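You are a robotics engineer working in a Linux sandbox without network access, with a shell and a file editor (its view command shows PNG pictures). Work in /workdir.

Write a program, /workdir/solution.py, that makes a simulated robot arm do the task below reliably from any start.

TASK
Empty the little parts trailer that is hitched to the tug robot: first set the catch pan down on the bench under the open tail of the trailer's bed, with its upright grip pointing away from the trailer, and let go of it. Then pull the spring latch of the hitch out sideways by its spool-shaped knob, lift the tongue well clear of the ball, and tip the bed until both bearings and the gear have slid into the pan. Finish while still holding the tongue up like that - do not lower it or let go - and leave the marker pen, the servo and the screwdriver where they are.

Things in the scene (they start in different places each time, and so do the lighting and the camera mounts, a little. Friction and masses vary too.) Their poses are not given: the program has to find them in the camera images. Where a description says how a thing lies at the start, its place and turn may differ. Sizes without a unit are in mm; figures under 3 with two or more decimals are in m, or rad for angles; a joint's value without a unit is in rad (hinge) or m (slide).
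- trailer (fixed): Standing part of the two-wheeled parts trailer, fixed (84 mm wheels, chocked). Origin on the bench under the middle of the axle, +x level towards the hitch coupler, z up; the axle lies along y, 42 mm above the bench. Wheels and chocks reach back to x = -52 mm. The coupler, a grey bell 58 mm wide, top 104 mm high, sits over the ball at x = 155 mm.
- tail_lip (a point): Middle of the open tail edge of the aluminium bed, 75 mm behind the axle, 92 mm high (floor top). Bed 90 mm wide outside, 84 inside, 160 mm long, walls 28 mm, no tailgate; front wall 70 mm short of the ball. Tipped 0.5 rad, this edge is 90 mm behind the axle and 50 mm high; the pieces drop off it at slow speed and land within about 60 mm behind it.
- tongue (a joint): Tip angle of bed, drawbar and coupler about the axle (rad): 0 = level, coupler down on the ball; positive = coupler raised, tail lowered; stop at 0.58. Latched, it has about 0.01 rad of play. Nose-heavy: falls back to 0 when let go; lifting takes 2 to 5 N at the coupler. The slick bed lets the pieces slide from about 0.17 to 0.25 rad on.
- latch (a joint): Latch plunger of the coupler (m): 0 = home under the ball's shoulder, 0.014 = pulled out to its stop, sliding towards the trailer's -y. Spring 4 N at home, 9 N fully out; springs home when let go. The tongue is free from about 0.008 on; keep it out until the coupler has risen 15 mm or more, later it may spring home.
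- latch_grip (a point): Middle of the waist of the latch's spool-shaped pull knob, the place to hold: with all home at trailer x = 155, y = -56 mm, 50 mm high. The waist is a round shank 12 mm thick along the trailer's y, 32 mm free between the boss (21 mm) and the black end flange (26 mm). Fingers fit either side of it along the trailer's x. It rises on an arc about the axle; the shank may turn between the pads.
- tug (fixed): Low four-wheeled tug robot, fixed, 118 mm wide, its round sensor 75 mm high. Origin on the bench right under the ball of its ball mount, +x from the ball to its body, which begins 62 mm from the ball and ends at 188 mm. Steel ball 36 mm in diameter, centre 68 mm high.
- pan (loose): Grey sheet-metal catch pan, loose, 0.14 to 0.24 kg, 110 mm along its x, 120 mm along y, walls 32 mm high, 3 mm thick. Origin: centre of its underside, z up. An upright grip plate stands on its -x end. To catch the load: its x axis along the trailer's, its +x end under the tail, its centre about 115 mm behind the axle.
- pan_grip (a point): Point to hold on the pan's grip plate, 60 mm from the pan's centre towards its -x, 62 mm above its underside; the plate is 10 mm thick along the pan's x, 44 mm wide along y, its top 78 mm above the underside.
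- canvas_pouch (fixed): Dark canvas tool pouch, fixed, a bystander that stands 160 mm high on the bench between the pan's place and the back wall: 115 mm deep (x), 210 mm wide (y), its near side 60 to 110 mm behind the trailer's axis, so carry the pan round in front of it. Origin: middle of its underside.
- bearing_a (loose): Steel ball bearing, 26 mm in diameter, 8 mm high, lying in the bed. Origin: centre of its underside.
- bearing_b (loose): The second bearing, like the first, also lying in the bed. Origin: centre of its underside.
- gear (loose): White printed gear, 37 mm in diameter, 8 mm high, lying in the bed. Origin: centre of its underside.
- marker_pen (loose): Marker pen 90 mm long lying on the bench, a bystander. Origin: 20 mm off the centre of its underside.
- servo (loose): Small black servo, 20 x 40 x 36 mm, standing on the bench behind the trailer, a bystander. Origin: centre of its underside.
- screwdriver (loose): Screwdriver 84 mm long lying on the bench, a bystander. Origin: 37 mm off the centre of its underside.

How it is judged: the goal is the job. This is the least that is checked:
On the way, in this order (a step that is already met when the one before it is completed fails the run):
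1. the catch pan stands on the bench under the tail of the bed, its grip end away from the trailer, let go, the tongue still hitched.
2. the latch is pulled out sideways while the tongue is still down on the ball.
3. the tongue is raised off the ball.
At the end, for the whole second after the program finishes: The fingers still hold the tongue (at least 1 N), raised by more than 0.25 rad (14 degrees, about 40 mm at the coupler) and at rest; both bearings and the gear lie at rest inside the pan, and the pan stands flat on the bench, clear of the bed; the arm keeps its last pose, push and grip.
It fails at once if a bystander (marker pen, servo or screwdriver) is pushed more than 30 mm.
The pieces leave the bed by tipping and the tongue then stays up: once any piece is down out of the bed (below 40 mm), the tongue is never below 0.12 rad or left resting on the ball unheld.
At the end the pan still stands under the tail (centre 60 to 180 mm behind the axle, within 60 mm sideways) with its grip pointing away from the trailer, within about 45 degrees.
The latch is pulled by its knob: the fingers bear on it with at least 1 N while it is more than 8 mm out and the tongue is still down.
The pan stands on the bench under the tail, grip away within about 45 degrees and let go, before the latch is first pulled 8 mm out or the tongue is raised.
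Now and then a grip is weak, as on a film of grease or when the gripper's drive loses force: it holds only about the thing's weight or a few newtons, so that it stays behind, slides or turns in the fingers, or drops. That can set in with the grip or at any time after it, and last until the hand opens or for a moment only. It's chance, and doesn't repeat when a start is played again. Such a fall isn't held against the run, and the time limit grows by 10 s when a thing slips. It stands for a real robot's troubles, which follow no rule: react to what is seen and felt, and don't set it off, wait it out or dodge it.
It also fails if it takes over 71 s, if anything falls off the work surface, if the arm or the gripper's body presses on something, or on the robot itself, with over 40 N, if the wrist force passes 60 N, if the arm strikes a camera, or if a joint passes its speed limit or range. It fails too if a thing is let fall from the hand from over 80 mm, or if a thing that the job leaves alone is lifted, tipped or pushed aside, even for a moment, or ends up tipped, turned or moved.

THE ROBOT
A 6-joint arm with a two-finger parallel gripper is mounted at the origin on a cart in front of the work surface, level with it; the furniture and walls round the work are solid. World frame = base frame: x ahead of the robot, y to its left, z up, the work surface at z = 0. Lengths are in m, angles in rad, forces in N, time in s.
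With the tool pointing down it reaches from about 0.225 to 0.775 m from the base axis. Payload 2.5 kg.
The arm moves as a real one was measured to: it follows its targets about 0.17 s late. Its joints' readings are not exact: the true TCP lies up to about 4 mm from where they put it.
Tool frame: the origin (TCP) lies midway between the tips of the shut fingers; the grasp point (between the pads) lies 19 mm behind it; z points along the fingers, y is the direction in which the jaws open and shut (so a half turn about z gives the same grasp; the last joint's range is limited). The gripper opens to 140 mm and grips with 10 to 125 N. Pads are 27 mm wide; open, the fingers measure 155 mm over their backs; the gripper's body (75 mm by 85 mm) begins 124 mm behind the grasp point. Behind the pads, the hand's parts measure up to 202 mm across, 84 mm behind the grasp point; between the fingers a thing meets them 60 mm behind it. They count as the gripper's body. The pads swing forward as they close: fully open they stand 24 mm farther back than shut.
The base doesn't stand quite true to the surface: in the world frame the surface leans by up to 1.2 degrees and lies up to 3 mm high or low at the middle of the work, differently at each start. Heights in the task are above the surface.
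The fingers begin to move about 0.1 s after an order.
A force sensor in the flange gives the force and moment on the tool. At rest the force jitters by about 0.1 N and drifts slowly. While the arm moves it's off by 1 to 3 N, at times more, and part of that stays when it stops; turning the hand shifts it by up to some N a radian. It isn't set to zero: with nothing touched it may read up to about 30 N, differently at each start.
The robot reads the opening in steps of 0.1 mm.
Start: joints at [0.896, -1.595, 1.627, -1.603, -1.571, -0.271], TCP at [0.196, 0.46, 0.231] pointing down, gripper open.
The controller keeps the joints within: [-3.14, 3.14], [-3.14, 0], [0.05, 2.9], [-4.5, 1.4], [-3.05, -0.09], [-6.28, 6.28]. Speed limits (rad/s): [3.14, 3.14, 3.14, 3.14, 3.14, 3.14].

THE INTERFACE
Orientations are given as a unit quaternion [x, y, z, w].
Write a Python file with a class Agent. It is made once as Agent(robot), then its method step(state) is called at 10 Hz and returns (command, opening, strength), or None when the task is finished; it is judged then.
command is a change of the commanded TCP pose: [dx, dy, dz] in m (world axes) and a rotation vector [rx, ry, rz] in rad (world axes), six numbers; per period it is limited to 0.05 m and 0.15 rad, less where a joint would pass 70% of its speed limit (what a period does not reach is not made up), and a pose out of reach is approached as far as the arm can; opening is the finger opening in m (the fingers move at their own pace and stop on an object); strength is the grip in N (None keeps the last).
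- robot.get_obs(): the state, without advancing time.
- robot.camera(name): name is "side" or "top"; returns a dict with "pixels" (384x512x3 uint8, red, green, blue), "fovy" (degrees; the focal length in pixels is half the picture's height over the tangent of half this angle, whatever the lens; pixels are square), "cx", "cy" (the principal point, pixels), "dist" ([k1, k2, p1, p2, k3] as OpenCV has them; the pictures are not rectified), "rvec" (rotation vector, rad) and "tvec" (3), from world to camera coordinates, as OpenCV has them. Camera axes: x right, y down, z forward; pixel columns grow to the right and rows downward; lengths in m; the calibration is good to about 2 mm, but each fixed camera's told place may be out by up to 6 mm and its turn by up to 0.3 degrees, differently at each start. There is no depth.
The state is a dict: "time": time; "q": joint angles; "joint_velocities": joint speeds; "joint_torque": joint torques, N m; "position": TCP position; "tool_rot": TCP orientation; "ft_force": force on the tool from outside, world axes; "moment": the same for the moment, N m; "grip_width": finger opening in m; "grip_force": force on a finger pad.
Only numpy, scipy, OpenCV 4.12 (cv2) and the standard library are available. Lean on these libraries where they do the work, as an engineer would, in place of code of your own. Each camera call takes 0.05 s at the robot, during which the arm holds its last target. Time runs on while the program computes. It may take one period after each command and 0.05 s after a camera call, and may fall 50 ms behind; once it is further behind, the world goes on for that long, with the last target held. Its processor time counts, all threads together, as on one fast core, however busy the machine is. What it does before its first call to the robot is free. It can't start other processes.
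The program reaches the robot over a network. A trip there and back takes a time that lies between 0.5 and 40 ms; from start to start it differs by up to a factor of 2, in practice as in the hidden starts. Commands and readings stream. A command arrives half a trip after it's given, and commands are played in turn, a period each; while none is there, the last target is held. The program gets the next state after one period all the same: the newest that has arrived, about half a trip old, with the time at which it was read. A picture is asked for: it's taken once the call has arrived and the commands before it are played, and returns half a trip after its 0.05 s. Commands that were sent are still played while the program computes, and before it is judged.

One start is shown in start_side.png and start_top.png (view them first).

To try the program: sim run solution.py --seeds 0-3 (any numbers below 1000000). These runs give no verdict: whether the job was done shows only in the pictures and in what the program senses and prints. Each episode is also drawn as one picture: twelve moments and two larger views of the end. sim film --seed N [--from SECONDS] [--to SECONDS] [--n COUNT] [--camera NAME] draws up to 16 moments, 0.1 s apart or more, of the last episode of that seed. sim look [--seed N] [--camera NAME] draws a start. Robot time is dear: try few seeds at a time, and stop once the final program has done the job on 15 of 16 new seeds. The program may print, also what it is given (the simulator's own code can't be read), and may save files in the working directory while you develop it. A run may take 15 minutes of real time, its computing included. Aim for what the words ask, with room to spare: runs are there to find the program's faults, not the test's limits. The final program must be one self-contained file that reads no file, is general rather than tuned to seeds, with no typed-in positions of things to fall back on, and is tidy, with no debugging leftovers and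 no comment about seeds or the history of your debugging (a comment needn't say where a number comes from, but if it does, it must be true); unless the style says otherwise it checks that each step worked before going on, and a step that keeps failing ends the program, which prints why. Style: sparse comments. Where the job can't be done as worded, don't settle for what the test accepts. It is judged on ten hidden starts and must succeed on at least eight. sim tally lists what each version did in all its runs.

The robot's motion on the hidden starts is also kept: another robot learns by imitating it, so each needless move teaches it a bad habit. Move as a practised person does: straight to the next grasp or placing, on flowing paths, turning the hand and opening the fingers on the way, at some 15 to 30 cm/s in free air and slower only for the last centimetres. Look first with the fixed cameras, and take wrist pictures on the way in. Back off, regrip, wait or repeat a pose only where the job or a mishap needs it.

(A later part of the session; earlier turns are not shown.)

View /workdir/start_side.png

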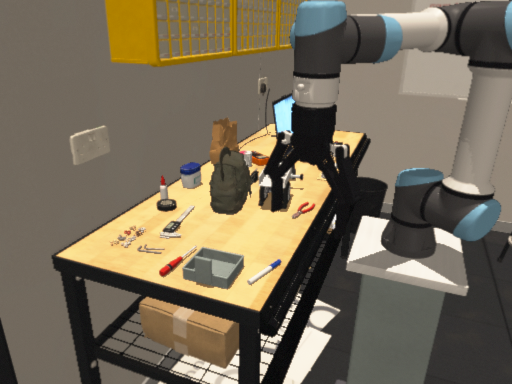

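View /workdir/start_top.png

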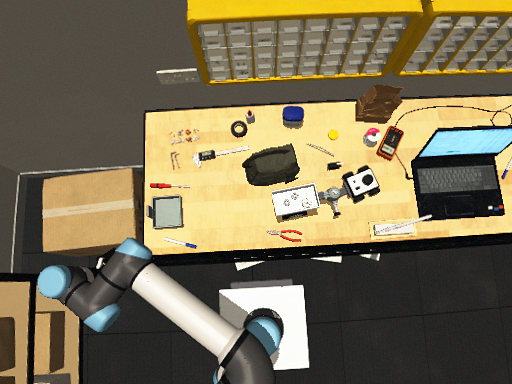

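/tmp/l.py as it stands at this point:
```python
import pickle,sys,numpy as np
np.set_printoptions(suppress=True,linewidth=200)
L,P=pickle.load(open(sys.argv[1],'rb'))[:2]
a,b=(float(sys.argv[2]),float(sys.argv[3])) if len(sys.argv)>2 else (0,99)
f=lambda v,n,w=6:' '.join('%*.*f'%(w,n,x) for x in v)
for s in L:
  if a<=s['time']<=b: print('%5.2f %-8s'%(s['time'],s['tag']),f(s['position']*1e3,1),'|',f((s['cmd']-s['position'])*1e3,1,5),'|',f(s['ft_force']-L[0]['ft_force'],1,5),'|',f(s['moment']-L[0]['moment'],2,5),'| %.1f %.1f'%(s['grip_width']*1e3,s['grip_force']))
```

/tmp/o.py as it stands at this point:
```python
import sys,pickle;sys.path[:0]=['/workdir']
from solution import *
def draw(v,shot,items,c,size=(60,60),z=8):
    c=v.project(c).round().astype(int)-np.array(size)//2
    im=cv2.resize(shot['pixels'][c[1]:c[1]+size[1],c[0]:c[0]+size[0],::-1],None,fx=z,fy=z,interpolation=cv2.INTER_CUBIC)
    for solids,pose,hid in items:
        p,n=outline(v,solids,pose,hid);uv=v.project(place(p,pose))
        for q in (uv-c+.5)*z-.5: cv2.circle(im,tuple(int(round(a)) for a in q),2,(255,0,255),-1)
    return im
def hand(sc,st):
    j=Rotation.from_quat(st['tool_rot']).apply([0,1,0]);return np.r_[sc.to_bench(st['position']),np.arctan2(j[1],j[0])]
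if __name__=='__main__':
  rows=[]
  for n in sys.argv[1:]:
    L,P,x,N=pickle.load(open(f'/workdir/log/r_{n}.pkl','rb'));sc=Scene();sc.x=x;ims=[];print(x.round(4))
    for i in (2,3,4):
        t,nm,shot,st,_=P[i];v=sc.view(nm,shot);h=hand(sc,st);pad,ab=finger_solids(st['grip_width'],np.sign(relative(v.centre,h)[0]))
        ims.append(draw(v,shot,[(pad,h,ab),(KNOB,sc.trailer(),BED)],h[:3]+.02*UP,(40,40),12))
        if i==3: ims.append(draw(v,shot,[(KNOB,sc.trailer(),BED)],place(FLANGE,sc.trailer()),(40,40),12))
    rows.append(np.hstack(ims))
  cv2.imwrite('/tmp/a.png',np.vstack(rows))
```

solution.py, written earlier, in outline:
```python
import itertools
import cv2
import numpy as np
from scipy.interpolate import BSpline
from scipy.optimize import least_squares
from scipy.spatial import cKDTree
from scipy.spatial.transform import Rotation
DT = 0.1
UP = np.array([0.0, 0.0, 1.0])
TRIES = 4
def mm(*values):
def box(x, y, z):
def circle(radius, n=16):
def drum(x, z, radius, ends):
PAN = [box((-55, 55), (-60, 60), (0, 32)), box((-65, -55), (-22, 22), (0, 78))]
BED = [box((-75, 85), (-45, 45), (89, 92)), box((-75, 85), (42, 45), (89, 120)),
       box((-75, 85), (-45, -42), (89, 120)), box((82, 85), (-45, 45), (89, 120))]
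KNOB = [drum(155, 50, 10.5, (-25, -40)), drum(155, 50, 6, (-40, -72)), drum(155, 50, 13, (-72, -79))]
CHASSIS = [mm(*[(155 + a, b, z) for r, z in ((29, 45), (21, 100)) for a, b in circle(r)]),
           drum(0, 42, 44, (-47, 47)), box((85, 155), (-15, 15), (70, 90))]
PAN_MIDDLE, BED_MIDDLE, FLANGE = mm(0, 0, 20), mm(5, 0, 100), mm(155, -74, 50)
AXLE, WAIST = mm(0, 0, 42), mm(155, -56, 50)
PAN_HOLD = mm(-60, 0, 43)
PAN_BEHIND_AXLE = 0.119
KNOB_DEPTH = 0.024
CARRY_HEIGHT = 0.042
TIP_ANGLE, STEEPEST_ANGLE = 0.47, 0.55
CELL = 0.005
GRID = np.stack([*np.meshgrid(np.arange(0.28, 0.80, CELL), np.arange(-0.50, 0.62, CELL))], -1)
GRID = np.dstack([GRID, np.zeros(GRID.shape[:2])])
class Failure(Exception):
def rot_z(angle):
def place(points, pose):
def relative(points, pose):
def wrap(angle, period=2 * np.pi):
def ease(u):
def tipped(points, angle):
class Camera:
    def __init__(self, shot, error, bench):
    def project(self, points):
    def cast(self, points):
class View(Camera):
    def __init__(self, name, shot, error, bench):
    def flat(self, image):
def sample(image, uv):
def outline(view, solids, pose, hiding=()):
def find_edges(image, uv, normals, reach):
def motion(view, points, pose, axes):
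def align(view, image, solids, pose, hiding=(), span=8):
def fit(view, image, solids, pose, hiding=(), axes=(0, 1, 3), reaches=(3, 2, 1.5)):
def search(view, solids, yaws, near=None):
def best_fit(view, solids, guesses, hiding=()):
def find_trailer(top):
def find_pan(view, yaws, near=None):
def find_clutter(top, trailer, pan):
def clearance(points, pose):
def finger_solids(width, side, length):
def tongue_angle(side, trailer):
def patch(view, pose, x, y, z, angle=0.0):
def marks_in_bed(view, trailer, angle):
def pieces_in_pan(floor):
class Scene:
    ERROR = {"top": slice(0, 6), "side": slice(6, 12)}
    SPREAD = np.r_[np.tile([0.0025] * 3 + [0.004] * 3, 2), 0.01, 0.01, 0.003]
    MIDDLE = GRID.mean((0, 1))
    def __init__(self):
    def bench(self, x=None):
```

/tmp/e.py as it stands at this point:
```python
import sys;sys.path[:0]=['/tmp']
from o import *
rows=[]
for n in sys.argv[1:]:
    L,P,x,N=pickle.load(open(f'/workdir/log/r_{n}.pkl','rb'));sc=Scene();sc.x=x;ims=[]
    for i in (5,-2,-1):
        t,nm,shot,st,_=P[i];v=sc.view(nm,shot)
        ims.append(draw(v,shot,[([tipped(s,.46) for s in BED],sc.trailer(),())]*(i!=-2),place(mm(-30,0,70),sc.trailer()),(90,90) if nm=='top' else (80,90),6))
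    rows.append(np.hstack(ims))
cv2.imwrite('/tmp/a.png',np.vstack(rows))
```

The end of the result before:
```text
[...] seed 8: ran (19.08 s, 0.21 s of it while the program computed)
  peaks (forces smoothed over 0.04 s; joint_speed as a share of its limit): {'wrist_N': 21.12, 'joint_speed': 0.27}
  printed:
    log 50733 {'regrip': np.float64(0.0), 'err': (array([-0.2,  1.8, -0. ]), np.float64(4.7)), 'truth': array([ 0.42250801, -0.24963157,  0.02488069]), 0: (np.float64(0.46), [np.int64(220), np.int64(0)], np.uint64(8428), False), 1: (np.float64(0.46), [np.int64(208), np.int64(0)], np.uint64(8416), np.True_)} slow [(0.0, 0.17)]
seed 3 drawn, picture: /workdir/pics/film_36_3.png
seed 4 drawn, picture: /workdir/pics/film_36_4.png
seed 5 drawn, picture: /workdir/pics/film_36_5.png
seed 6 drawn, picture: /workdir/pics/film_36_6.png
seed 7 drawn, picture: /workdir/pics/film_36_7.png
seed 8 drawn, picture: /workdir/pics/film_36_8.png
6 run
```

```bash
cd /workdir; python3 /tmp/l.py log/r_51819.pkl 1.9 15
cat > /tmp/e.py <<'E'
import sys;sys.path[:0]=['/tmp']
from o import *
rows=[]
for n in sys.argv[1:]:
    L,P,x,N=pickle.load(open(f'/workdir/log/r_{n}.pkl','rb'));sc=Scene();sc.x=x;ims=[]
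    k=[i for i,p in enumerate(P) if p[1]=='top' and i>4][0]
    a=tongue_angle(sc.view('side',P[k-1][2]),sc.trailer())
    for i in (k-1,k):
        t,nm,shot,st,_=P[i];v=sc.view(nm,shot)
        ims.append(draw(v,shot,[],place(mm(-30,0,70),sc.trailer()),(90,70),4))
        fl=patch(v,sc.trailer(),(-68,72),(-30,31),94,a)
        ims.append(cv2.cvtColor(cv2.resize(fl.T.astype(np.uint8),None,fx=4,fy=4),cv2.COLOR_GRAY2BGR))
    rows.append(np.hstack(ims))
if len(rows)%2: rows.append(0*rows[0])
cv2.imwrite('/tmp/a.png',np.vstack([np.hstack(rows[i:i+2]) for i in range(0,len(rows),2)]))
E
python3 /tmp/e.py 49340 50481 49115 49286 50733
```

View /tmp/a.png

View /workdir/pics/film_36_4.png

```text
 1.97 grasp_pan/move      436.3  358.8  181.3 |  46.3 -20.0 -14.2 |   0.3   3.5   0.2 |  0.09 -0.03 -0.02 | 46.0 0.0
 2.07 grasp_pan/move      453.3  351.6  176.5 |  45.9 -19.8 -15.6 |   0.6   4.2   1.2 |  0.10 -0.01  0.01 | 46.0 0.0
 2.17 grasp_pan/move      470.2  344.5  171.2 |  44.8 -19.3 -17.8 |  -0.2   3.6   1.1 |  0.10 -0.05 -0.01 | 46.0 0.0
 2.27 grasp_pan/move      486.9  337.4  165.4 |  40.7 -17.6 -20.0 |  -0.2   3.2  -0.2 |  0.09 -0.04  0.00 | 46.0 0.0
 2.37 grasp_pan/move      503.1  330.5  158.7 |  31.9 -13.8 -22.6 |   1.1   3.4   0.3 |  0.09 -0.07 -0.00 | 46.0 0.0
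 2.47 grasp_pan/move      517.3  324.5  151.1 |  18.5  -8.1 -27.8 |   1.2   3.1   0.3 |  0.06 -0.11  0.00 | 46.0 0.0
 2.57 grasp_pan/move      527.8  319.9  142.4 |   8.0  -3.6 -37.5 |   1.5   3.6   0.2 |  0.06 -0.16  0.02 | 46.0 0.0
 2.67 grasp_pan/move      533.2  317.6  131.5 |   2.6  -1.3 -45.3 |   0.8   3.0   1.5 |  0.04 -0.08  0.01 | 46.0 0.0
 2.77 grasp_pan/move      535.2  316.8  116.8 |   0.5  -0.5 -46.3 |   0.4   3.3   1.3 |  0.08 -0.06  0.00 | 46.0 0.0
 2.87 grasp_pan/move      535.8  316.6   99.5 |  -0.1  -0.2 -41.2 |   0.9   3.5  -0.1 |  0.09 -0.05  0.01 | 46.0 0.0
 2.97 grasp_pan/move      535.9  316.4   82.7 |  -0.2  -0.1 -33.1 |   0.6   5.3   0.3 |  0.09 -0.04  0.01 | 46.0 0.0
 3.07 grasp_pan/move      535.8  316.4   68.4 |  -0.1  -0.1 -23.2 |   1.1   3.5  -1.0 |  0.10 -0.06 -0.01 | 46.0 0.0
 3.17 grasp_pan/move      535.7  316.3   57.3 |  -0.0  -0.0 -14.8 |   1.2   3.6   0.2 |  0.11 -0.06  0.01 | 46.0 0.0
 3.27 grasp_pan/settle    535.7  316.3   49.9 |   0.1   0.0  -7.3 |   1.7   3.6   0.0 |  0.11 -0.06  0.01 | 46.0 0.0
 3.37 grasp_pan/close     535.7  316.3   45.5 |   0.0   0.0  -2.9 |   2.0   4.2   0.6 |  0.11 -0.07  0.02 | 46.0 0.0
 3.47 grasp_pan/close     535.7  316.3   43.4 |   0.1   0.0  -0.9 |   1.9   3.5   0.2 |  0.10 -0.08  0.01 | 46.0 0.0
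 3.57 grasp_pan/close     535.7  316.3   42.8 |   0.0   0.0  -0.3 |   2.0   3.9   0.9 |  0.10 -0.07  0.00 | 27.8 0.0
 3.67 grasp_pan/close     535.8  316.4   42.7 |  -0.1  -0.0  -0.2 |   1.6   3.1   2.8 | -0.16 -0.17  0.12 | 9.5 17.5
 3.77 carry/move          535.9  316.3   42.7 |  -0.1  -0.1   3.3 |   1.7   4.0   2.2 |  0.01  0.03 -0.00 | 9.5 17.2
 4.01 carry/move          535.8  316.3   42.8 |  -0.1  -0.1  13.2 |   1.6   3.9  -1.1 |  0.11 -0.12  0.02 | 9.5 16.9
 4.11 carry/move          535.5  316.2   44.3 |   0.2  -0.2  25.0 |   0.9   3.4  -3.2 |  0.18 -0.06  0.01 | 9.5 16.7
 4.21 carry/move          535.4  316.1   50.3 |  -0.2  -2.4  29.0 |   1.6   3.4  -3.6 |  0.20 -0.10  0.01 | 9.5 16.7
 4.31 carry/move          535.5  316.0   60.5 |  -2.3 -12.2  23.5 |   0.6   3.0  -2.8 |  0.23 -0.09  0.02 | 9.5 16.7
 4.41 carry/move          535.4  314.6   71.1 |  -6.7 -28.1  13.1 |   0.6   4.4  -1.7 |  0.37 -0.08 -0.01 | 9.5 16.7
 4.51 carry/move          534.2  308.8   78.7 | -13.0 -44.1   5.3 |   1.9   5.2  -2.5 |  0.39 -0.10  0.00 | 9.5 16.7
 4.61 carry/move          531.3  296.6   82.4 | -18.2 -54.0   1.4 |   1.9   5.0  -1.8 |  0.39 -0.13 -0.00 | 9.5 16.7
 4.71 carry/move          525.9  278.7   83.5 | -21.1 -58.1  -0.0 |   2.0   4.5  -2.2 |  0.28 -0.11  0.01 | 9.5 16.7
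 4.81 carry/move          518.9  257.9   83.7 | -22.4 -59.3  -0.5 |   1.3   3.2  -1.4 |  0.22 -0.09  0.01 | 9.5 16.7
 4.91 carry/move          511.1  236.2   83.7 | -23.1 -59.6  -0.7 |   1.5   3.9  -2.9 |  0.22 -0.09  0.01 | 9.5 16.7
 5.01 carry/move          502.9  214.3   83.5 | -23.4 -59.6  -0.8 |   0.4   4.7  -2.9 |  0.21 -0.06 -0.00 | 9.5 16.7
 5.11 carry/move          494.6  192.4   83.3 | -23.3 -59.7  -0.8 |   0.2   4.3  -3.5 |  0.19 -0.04  0.00 | 9.5 16.7
 5.21 carry/move          486.2  170.4   83.0 | -22.5 -59.9  -0.8 |   1.6   3.9  -2.8 |  0.21 -0.04  0.01 | 9.5 16.7
 5.31 carry/move          477.9  148.4   82.8 | -21.1 -60.4  -0.8 |   0.7   4.0  -2.4 |  0.19 -0.05 -0.00 | 9.5 16.7
 5.41 carry/move          469.9  126.3   82.5 | -19.0 -61.1  -0.8 |   0.6   3.9  -2.7 |  0.19 -0.04 -0.00 | 9.5 16.7
 5.51 carry/move          462.5  104.0   82.2 | -15.8 -61.9  -0.7 |   0.6   3.9  -2.3 |  0.18 -0.02  0.02 | 9.5 16.7
 5.61 carry/move          456.1   81.5   81.9 | -10.4 -62.1  -0.7 |   0.9   4.0  -2.1 |  0.19  0.01 -0.00 | 9.5 16.7
 5.71 carry/move          450.9   58.8   81.7 |  -1.0 -58.3  -0.6 |   0.6   3.6  -0.8 |  0.17  0.03  0.00 | 9.5 16.7
 5.81 carry/move          448.1   36.2   81.4 |   8.4 -50.6  -1.3 |   0.5   3.2  -1.2 |  0.10  0.09 -0.01 | 9.5 16.7
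 5.91 carry/move          448.9   15.7   81.1 |  12.5 -41.5  -4.0 |  -1.0   3.1  -2.3 |  0.11  0.09 -0.02 | 9.5 16.7
 6.01 carry/move          452.9   -1.8   80.4 |  11.4 -30.6  -9.2 |   0.5   2.3  -2.6 |  0.08 -0.03 -0.01 | 9.5 16.7
 6.11 carry/move          457.8  -15.7   78.5 |   6.8 -17.1 -18.0 |   0.3   2.8  -2.0 |  0.01 -0.06  0.02 | 9.5 16.7
 6.21 carry/move          461.7  -25.5   74.4 |   3.0  -7.2 -23.1 |   1.5   3.2  -1.2 | -0.00 -0.10  0.02 | 9.5 16.8
 6.31 carry/move          463.6  -30.4   66.8 |   1.0  -2.3 -21.1 |   0.2   2.0  -1.7 |  0.05 -0.04 -0.00 | 9.5 16.8
 6.41 carry/move          464.2  -32.0   58.0 |   0.4  -0.7 -15.2 |   1.4   2.9  -2.3 |  0.12 -0.05  0.01 | 9.5 16.7
 6.51 carry/set_down      464.4  -32.4   50.6 |   0.3  -0.2  -8.8 |   0.8   3.2  -2.5 |  0.14 -0.04  0.01 | 9.5 16.7
 6.61 carry/set_down      464.4  -32.5   45.8 |   0.2  -0.1  -4.9 |   0.5   3.1  -1.6 |  0.16 -0.05  0.01 | 9.5 16.7
 6.71 deliver_p/release   465.1  -32.8   43.9 |  -0.5   0.2   0.3 |  -3.7   5.3  24.6 |  0.37  1.50 -0.16 | 9.5 19.9
 6.81 deliver_p/release   466.0  -33.2   43.8 |  -1.4   0.5   0.4 |  -5.2   6.1  33.5 |  0.60  2.06 -0.21 | 9.5 20.4
 6.91 grasp_pan/move      464.7  -32.6   43.1 |   0.2  -2.2   0.8 |   0.9   3.1  -0.4 |  0.06 -0.03  0.01 | 27.7 0.0
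 7.07 grasp_pan/move      464.7  -32.7   44.0 |   1.1  -7.3  -0.8 |   0.6   2.8   0.2 |  0.07 -0.06  0.01 | 40.0 0.0
 7.17 grasp_pan/move      464.9  -33.9   44.0 |   1.4  -9.5  -1.3 |   0.9   3.2  -0.1 |  0.12 -0.06 -0.01 | 46.0 0.0
 7.27 grasp_pan/move      465.4  -37.1   43.6 |   1.1  -7.4  -1.0 |   0.7   3.7   0.5 |  0.08 -0.05  0.02 | 46.0 0.0
 7.37 grasp_pan/close     465.9  -40.6   43.1 |   0.6  -3.9  -0.5 |   1.2   3.8   0.1 |  0.05 -0.06  0.01 | 46.0 0.0
 7.47 grasp_pan/close     466.2  -43.0   42.8 |   0.2  -1.5  -0.2 |   0.8   3.7  -0.7 |  0.07 -0.06 -0.01 | 46.0 0.0
 7.57 grasp_pan/close     466.4  -43.9   42.6 |   0.0  -0.6  -0.1 |   0.8   6.0   0.2 |  0.42 -0.12  0.00 | 27.8 0.0
 7.67 grasp_pan/close     466.6  -44.5   42.7 |  -0.1  -0.0  -0.2 |  -0.4   5.1   2.5 | -0.01  0.21 -0.08 | 9.6 15.9
 7.77 carry/move          466.6  -44.5   42.8 |  -0.2   0.0   2.9 |  -0.4   5.0   2.9 |  0.00  0.17 -0.06 | 9.6 15.7
 7.87 carry/move          466.5  -44.6   42.9 |  -0.1  -0.1  11.9 |   0.6   3.9   1.5 | -0.29  0.07 -0.06 | 9.6 15.1
 7.97 carry/move          466.2  -44.4   44.3 |   0.2  -0.3  23.5 |   0.6   4.2  -3.9 |  0.22 -0.03 -0.00 | 9.6 15.3
 8.07 carry/move          466.1  -44.4   49.7 |   0.2  -0.0  28.3 |   0.5   2.9  -4.0 |  0.19 -0.05  0.00 | 9.6 15.3
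 8.17 carry/move          466.3  -44.6   59.4 |  -0.6   3.4  24.7 |   0.9   1.7  -2.1 | -0.05 -0.10 -0.01 | 9.6 14.5
 8.27 carry/settle        466.4  -44.5   69.9 |  -0.8   3.3  14.2 |   0.5   2.0  -1.1 | -0.45 -0.04 -0.01 | 9.1 14.5
 8.37 carry/settle        466.1  -43.0   78.1 |  -0.5   1.8   5.9 |   0.7   4.1  -1.2 |  0.09 -0.07  0.01 | 8.8 14.5
 8.47 deliver_p/release   466.0  -41.9   82.2 |  -0.3   0.7   1.9 |  -0.4   4.2   0.3 |  0.14 -0.01  0.00 | 2.1 0.0
 8.57 deliver_p/release   465.8  -41.4   83.5 |  -0.1   0.2   0.5 |   0.5   3.2  -0.9 |  0.10 -0.04 -0.00 | 0.0 0.0
 8.67 deliver_p/release   465.7  -41.3   83.9 |  -0.0   0.1   0.2 |   0.8   2.9  -0.5 |  0.07 -0.06  0.01 | 18.1 0.0
 8.77 grasp_pan/move      465.7  -41.2   84.0 |  -0.0  -0.0   3.5 |   0.5   3.0  -0.7 |  0.05 -0.04  0.01 | 39.5 0.0
 8.93 grasp_pan/move      465.6  -41.2   84.2 |   0.1  -0.4  13.7 |   0.7   2.7  -1.1 |  0.06 -0.04  0.02 | 40.0 0.0
 9.03 grasp_pan/move      465.5  -41.2   86.1 |   0.2  -1.4  24.1 |   1.0   2.9  -1.4 |  0.07 -0.05  0.03 | 46.0 0.0
 9.13 grasp_pan/move      465.5  -41.4   92.2 |   0.2  -3.1  26.6 |   1.0   3.3  -0.0 |  0.10 -0.06 -0.01 | 46.0 0.0
 9.23 grasp_pan/move      465.7  -42.1  102.0 |   0.3  -6.1  20.5 |   1.4   2.9   0.2 |  0.08 -0.06  0.01 | 46.0 0.0
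 9.33 grasp_pan/move      465.9  -43.6  111.6 |   0.4  -9.3   5.9 |   0.9   3.8   0.7 |  0.12 -0.04 -0.00 | 46.0 0.0
 9.43 grasp_pan/move      466.1  -46.2  118.0 |   0.3  -7.7 -14.0 |  -0.0   4.3   0.5 |  0.09 -0.02 -0.00 | 46.0 0.0
 9.53 grasp_pan/move      466.4  -49.8  118.3 |  -0.0  -3.9 -32.7 |   0.6   3.4   2.0 |  0.06 -0.04  0.01 | 46.0 0.0
 9.63 grasp_pan/move      466.7  -52.4  110.8 |  -0.2  -1.1 -40.7 |   1.6   3.4   1.7 |  0.03 -0.06  0.01 | 46.0 0.0
 9.73 grasp_pan/move      466.8  -53.4   97.2 |  -0.3   0.1 -39.2 |   0.2   2.6   0.6 |  0.07 -0.04  0.02 | 46.0 0.0
 9.83 grasp_pan/move      466.7  -53.6   81.7 |  -0.2   0.3 -32.3 |   1.1   3.1  -0.2 |  0.08 -0.05  0.01 | 46.0 0.0
 9.93 grasp_pan/move      466.6  -53.5   67.9 |  -0.1   0.3 -23.6 |   0.8   2.7   0.4 |  0.08 -0.03  0.02 | 46.0 0.0
10.03 grasp_pan/move      466.5  -53.4   57.0 |  -0.0   0.1 -14.5 |  -0.4   3.2  -0.6 |  0.07 -0.04  0.00 | 46.0 0.0
10.13 grasp_pan/settle    466.4  -53.3   49.3 |   0.1   0.1  -6.9 |   0.2   3.0   0.2 |  0.06 -0.03  0.02 | 46.0 0.0
10.23 grasp_pan/close     466.5  -53.3   45.1 |   0.0   0.0  -2.6 |   0.6   4.2   0.1 |  0.07 -0.05 -0.01 | 46.0 0.0
10.33 grasp_pan/close     466.4  -53.2   43.3 |   0.1  -0.0  -0.8 |  -0.6   2.8   0.6 |  0.08 -0.02  0.00 | 46.0 0.0
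10.43 grasp_pan/close     466.5  -53.1   42.7 |  -0.0  -0.1  -0.3 |  -0.8   4.5   0.8 |  0.31  0.04  0.00 | 27.8 0.0
10.53 grasp_pan/close     466.5  -50.5   42.6 |  -0.0  -2.8  -0.2 |  -8.5  32.5  21.4 |  9.26  2.55  0.05 | 11.4 14.6
10.63 carry/move          466.4  -49.9   42.7 |   0.0  -3.3   3.0 |  -8.2  32.1  20.4 |  9.16  2.57  0.04 | 10.3 14.6
10.73 carry/move          466.3  -49.9   42.7 |   0.1  -3.5  12.5 |  -8.0  30.9  17.1 |  8.79  2.65  0.06 | 10.2 14.6
10.83 carry/set_down      466.0  -50.3   44.2 |   0.0   0.0  -0.9 |  -6.0  23.7  10.5 |  6.49  2.04  0.12 | 9.7 14.6
10.93 carry/set_down      466.0  -51.7   48.7 |   0.0   1.3  -6.2 |   0.2  10.4  -5.5 |  3.09  0.36  0.20 | 9.6 23.2
11.03 carry/set_down      466.0  -50.7   47.1 |   0.0   0.3  -5.6 |  -0.4  11.9  -0.0 |  3.22  0.32  0.25 | 9.6 15.4
11.13 carry/set_down      466.0  -50.0   44.3 |  -0.0  -0.4  -3.6 |  -0.7  12.3   5.0 |  2.66  0.26  0.24 | 9.6 16.3
11.23 deliver_p/release   466.2  -49.3   42.8 |  -0.2  -1.0   0.3 |  -3.6  16.8  15.3 |  3.71  1.24  0.14 | 9.6 21.5
11.33 deliver_p/release   466.6  -49.3   42.6 |  -0.6  -1.1   0.5 |  -9.9  18.8  32.0 |  4.46  3.35  0.03 | 9.6 22.7
11.43 grasp_pan/move      466.1  -50.2   42.3 |   0.5  -3.6   0.5 |   0.2   3.7   0.2 |  0.07 -0.02  0.00 | 27.7 0.0
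11.60 grasp_pan/move      466.1  -50.5   42.9 |   1.3  -8.4  -0.4 |   0.3   3.9   0.1 |  0.12 -0.03 -0.00 | 40.0 0.0
11.70 grasp_pan/move      466.3  -52.2   42.9 |   1.3  -8.5  -0.5 |   0.6   4.3  -0.5 |  0.11 -0.04 -0.00 | 46.0 0.0
11.80 grasp_pan/settle    466.9  -55.7   42.7 |   0.7  -5.0  -0.3 |   1.0   3.8   0.4 |  0.07 -0.06  0.01 | 46.0 0.0
11.90 grasp_pan/close     467.3  -58.7   42.5 |   0.3  -2.0  -0.1 |   0.5   3.0   0.3 |  0.05 -0.07 -0.01 | 46.0 0.0
12.00 grasp_pan/close     467.5  -60.0   42.4 |   0.1  -0.6  -0.0 |   0.9   3.5   0.0 |  0.06 -0.06  0.01 | 46.0 0.0
12.10 grasp_pan/close     467.7  -59.5   42.4 |  -0.1  -1.2  -0.0 |  -6.2  31.8  22.6 |  9.10  1.97  0.44 | 29.2 13.7
12.20 grasp_pan/close     467.8  -57.5   42.6 |  -0.2  -3.2  -0.2 |  -5.1  31.7  19.0 |  9.02  1.62  0.38 | 25.4 14.0
12.30 deliver_p/release   467.8  -57.4   42.6 |  -0.2  -3.3  -0.3 |  -5.2  31.4  18.7 |  9.00  1.61  0.38 | 25.2 14.0
12.40 grasp_pan/move      467.8  -57.4   42.6 |  -0.9  -3.4  -0.3 |  -5.0  31.4  18.8 |  9.02  1.62  0.37 | 25.2 14.0
12.57 deliver_p/release   467.6  -60.6   42.4 |   0.0   0.0   0.0 |   0.6   3.6  -0.0 |  0.07 -0.06 -0.01 | 40.0 0.0
12.67 job                 467.3  -60.7   42.4 |   0.3   0.1   0.0 |   0.8   4.0   0.2 |  0.08 -0.03 -0.02 | 46.0 0.0
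```

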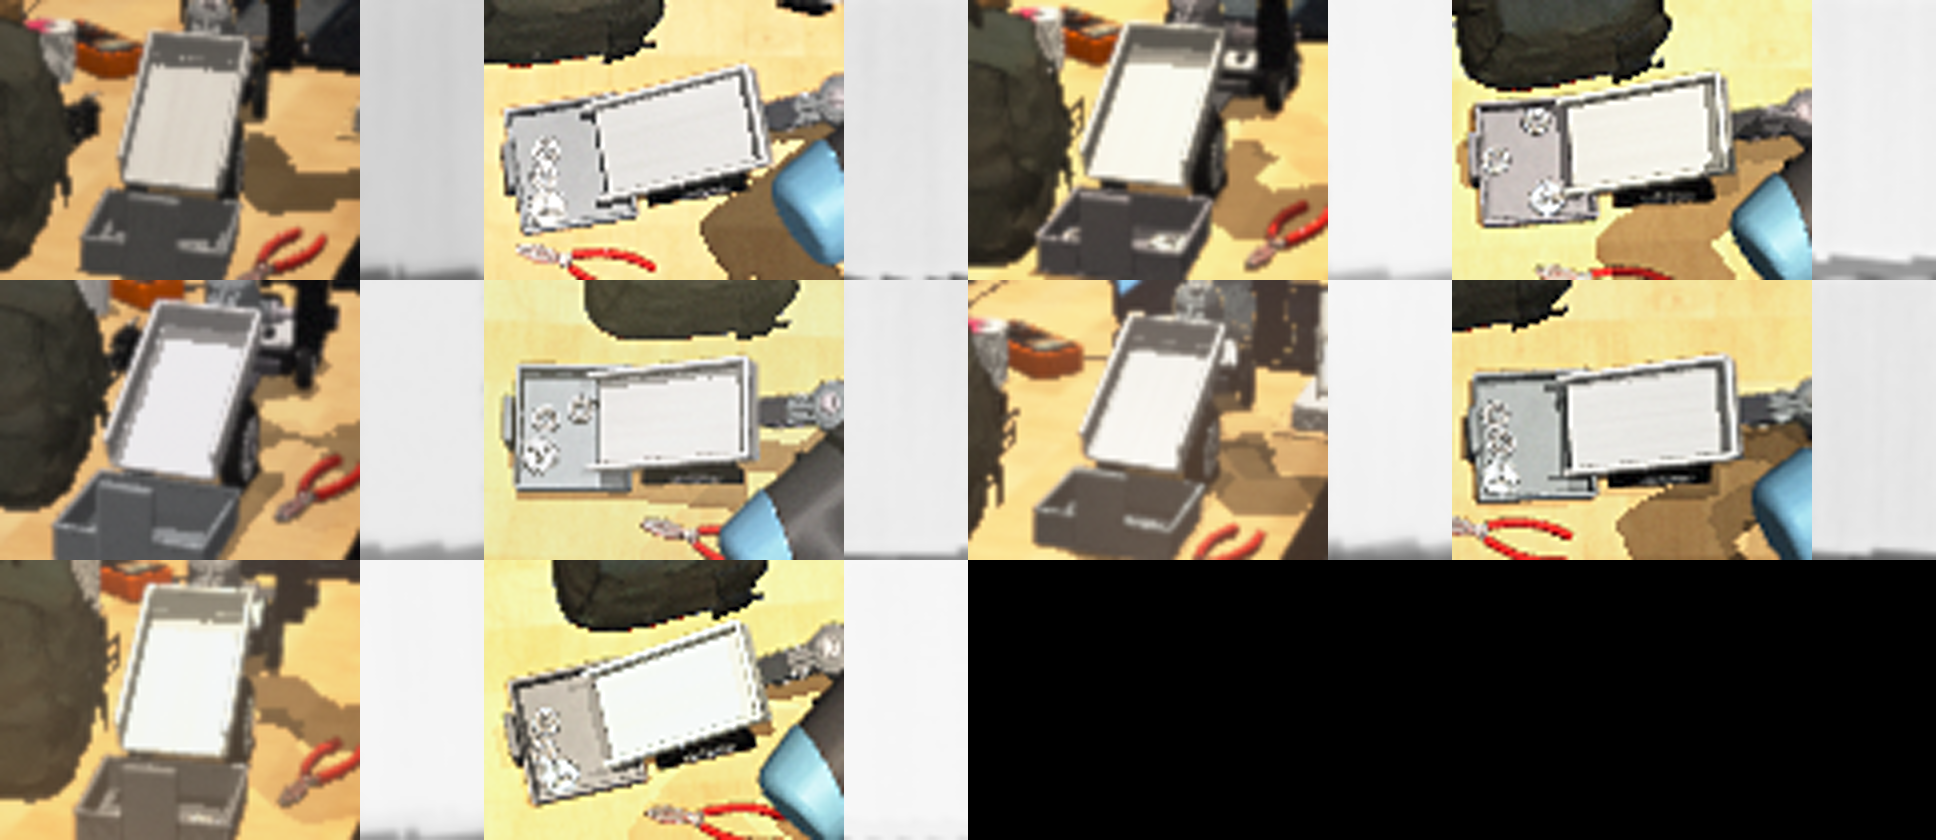

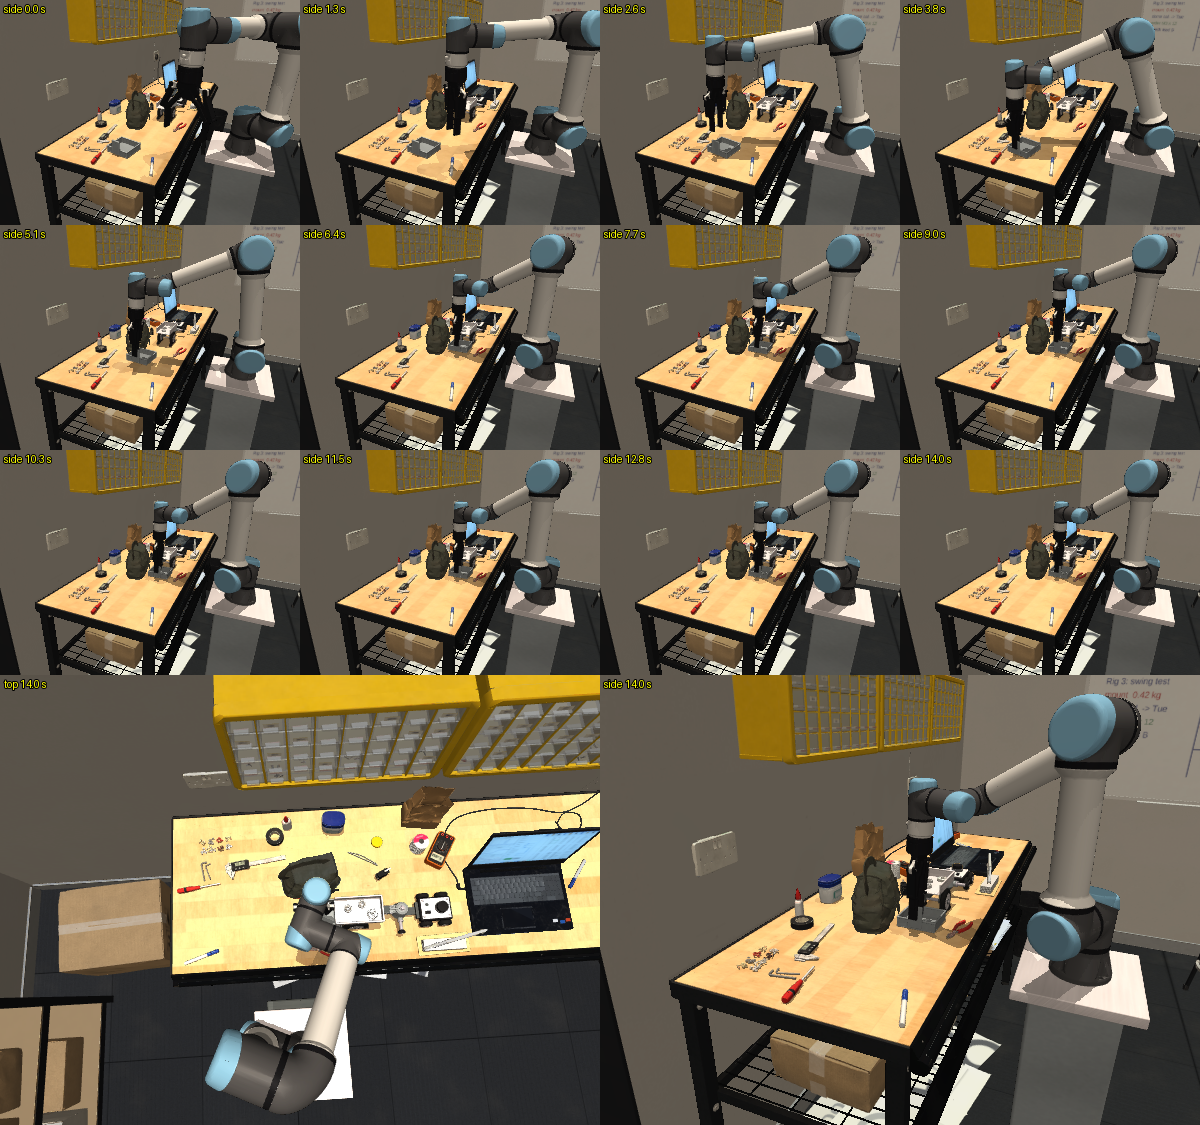

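```bash
cd /workdir; cat > /tmp/rp.py <<'E'
import sys;sys.path[:0]=['/tmp']
from o import *
import solution as S
np.set_printoptions(suppress=True,linewidth=220,precision=1)
class Rob:
    def camera(s,n): return s.q.pop(0)
    def get_obs(s): return s.st
def at(L,t): return [l for l in L if l['time']>t+.01][0]
def replay(n,show=True):
    L,P,x,N=pickle.load(open(f'/workdir/log/r_{n}.pkl','rb'))
    r=Rob();a=Agent(r);sc=a.scene;r.q=[P[0][2],P[1][2]];pan=a.survey()
    r.st=a.state=P[2][3];pan=a.register(sc.view('side',P[2][2]),pan);picked=a.state['position']
    return L,P,N,r,a,sc,pan,picked
if __name__=='__main__':
  rows=[]
  for n in sys.argv[1:]:
    L,P,N,r,a,sc,pan,picked=replay(n)
    res=sc.residuals(sc.x);print(n,'prior',res[:15],'\n   sight',res[15:])
    c=[l for l in L if l['time']<P[3][0] and l['grip_width']<.012][-1]
    print('   dz contact %.1f'%((sc.to_bench(c['position'])[2]-sc.to_bench(picked)[2])*1e3), 'knob err',relative(sc.to_bench(N['truth']),sc.trailer())[:2]*1e3-[155,-56] if 'truth' in N else '', 'final',N.get('err'))
    ims=[]
    v=sc.view('side',P[1][2]);ims.append(draw(v,P[1][2],[(PAN,sc.pan(pan[3]),())],pan[:3]+.02*UP,(64,50),6))
    v=sc.view('side',P[2][2]);h=a.hand;pad,ab=finger_solids(a.width,-1 if relative(v.centre,h)[0]<0 else 1,34)
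    ims.append(draw(v,P[2][2],[(PAN,pan,()),(pad,h,ab)],pan[:3]+.02*UP,(64,50),6))
    ims.append(draw(v,P[2][2],[(KNOB,sc.trailer(),BED),(BED,sc.trailer(),())],place(BED_MIDDLE,sc.trailer()),(64,50),6))
    v=sc.view('top',P[0][2]);ims.append(draw(v,P[0][2],[(BED+KNOB,sc.trailer(),CHASSIS)],place(mm(50,-20,80),sc.trailer()),(84,50),6))
    rows.append(np.hstack(ims))
  cv2.imwrite('/tmp/a.png',np.vstack(rows))
E
python3 /tmp/rp.py 51819 49340 50481 49115 49286 50733
```

View /tmp/a.png

```text
51819 prior [-0.4  0.6  1.5  0.5  0.5 -0.8 -0.3 -1.2 -0.6  0.3  0.5  1.1  1.1 -0.2  0.3] 
   sight [ 0.1  0.  -0.4 -1.   0.2  0.8 -0.4 -0.2 -0.1 -0.1 -0.4  0.3  1.1 -0. ]
   dz contact 4.8 knob err  final None
49340 prior [ 0.3  1.  -0.3  1.  -0.3 -0.   0.4  0.1  0.3 -0.2 -1.   0.1  0.4 -0.1 -0.4] 
   sight [ 0.2  0.1 -0.2  0.2 -0.2 -0.1 -0.  -0.4  0.1  0.3  0.2  0.7 -0.2 -0.2]
   dz contact 2.3 knob err [0.8 4.6] final (array([0.8, 1.4, 0. ]), np.float64(4.7))
50481 prior [ 0.1  0.8  0.6  0.6 -0.1 -1.1 -0.3 -0.6  0.1  0.1 -0.4  0.9  3.3 -0.3  0.1] 
   sight [ 0.9  0.3 -1.4 -1.   0.2  0.6 -0.4  0.   0.1  0.2 -0.3  0.5  0.7 -0.6]
   dz contact 3.3 knob err [4.3 1.8] final (array([ 3.9, -1.8,  0. ]), np.float64(5.0))
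49115 prior [ 0.5  0.3 -0.5  0.4 -0.6  0.2  0.1  0.1  0.4 -0.7 -0.3 -0.2  0.7  0.4  1.1] 
   sight [ 0.1  0.  -0.1  0.4 -0.1 -0.3 -0.  -0.1  0.2 -0.2  0.4  0.9 -0.4 -0.1]
   dz contact 0.1 knob err [-3.7  4.3] final (array([-3.3,  0.5,  0. ]), np.float64(4.8))
49286 prior [ 0.6  0.4  0.2  0.3 -0.7 -0.4 -0.2 -0.6  0.2 -0.6 -0.3  0.3  1.6  0.3  0.8] 
   sight [ 0.4  0.2 -0.6 -0.3  0.1  0.3 -0.3 -0.2  0.3 -0.1 -0.1  0.8  0.2 -0.3]
   dz contact -1.0 knob err [2.1 3.9] final (array([1.8, 0.7, 0. ]), np.float64(4.9))
50733 prior [ 0.3  0.5  0.3  0.6 -0.3  0.1  0.9  0.2 -0.1  0.6 -1.2  0.3  0.1  0.   0.2] 
   sight [-0.1 -0.   0.1 -0.2 -0.1  0.3  0.  -0.1 -0.   0.1 -0.4  0.2  0.2  0.1]
   dz contact 0.1 knob err [-0.2  3.8] final (array([-0.2,  1.8, -0. ]), np.float64(4.7))
```

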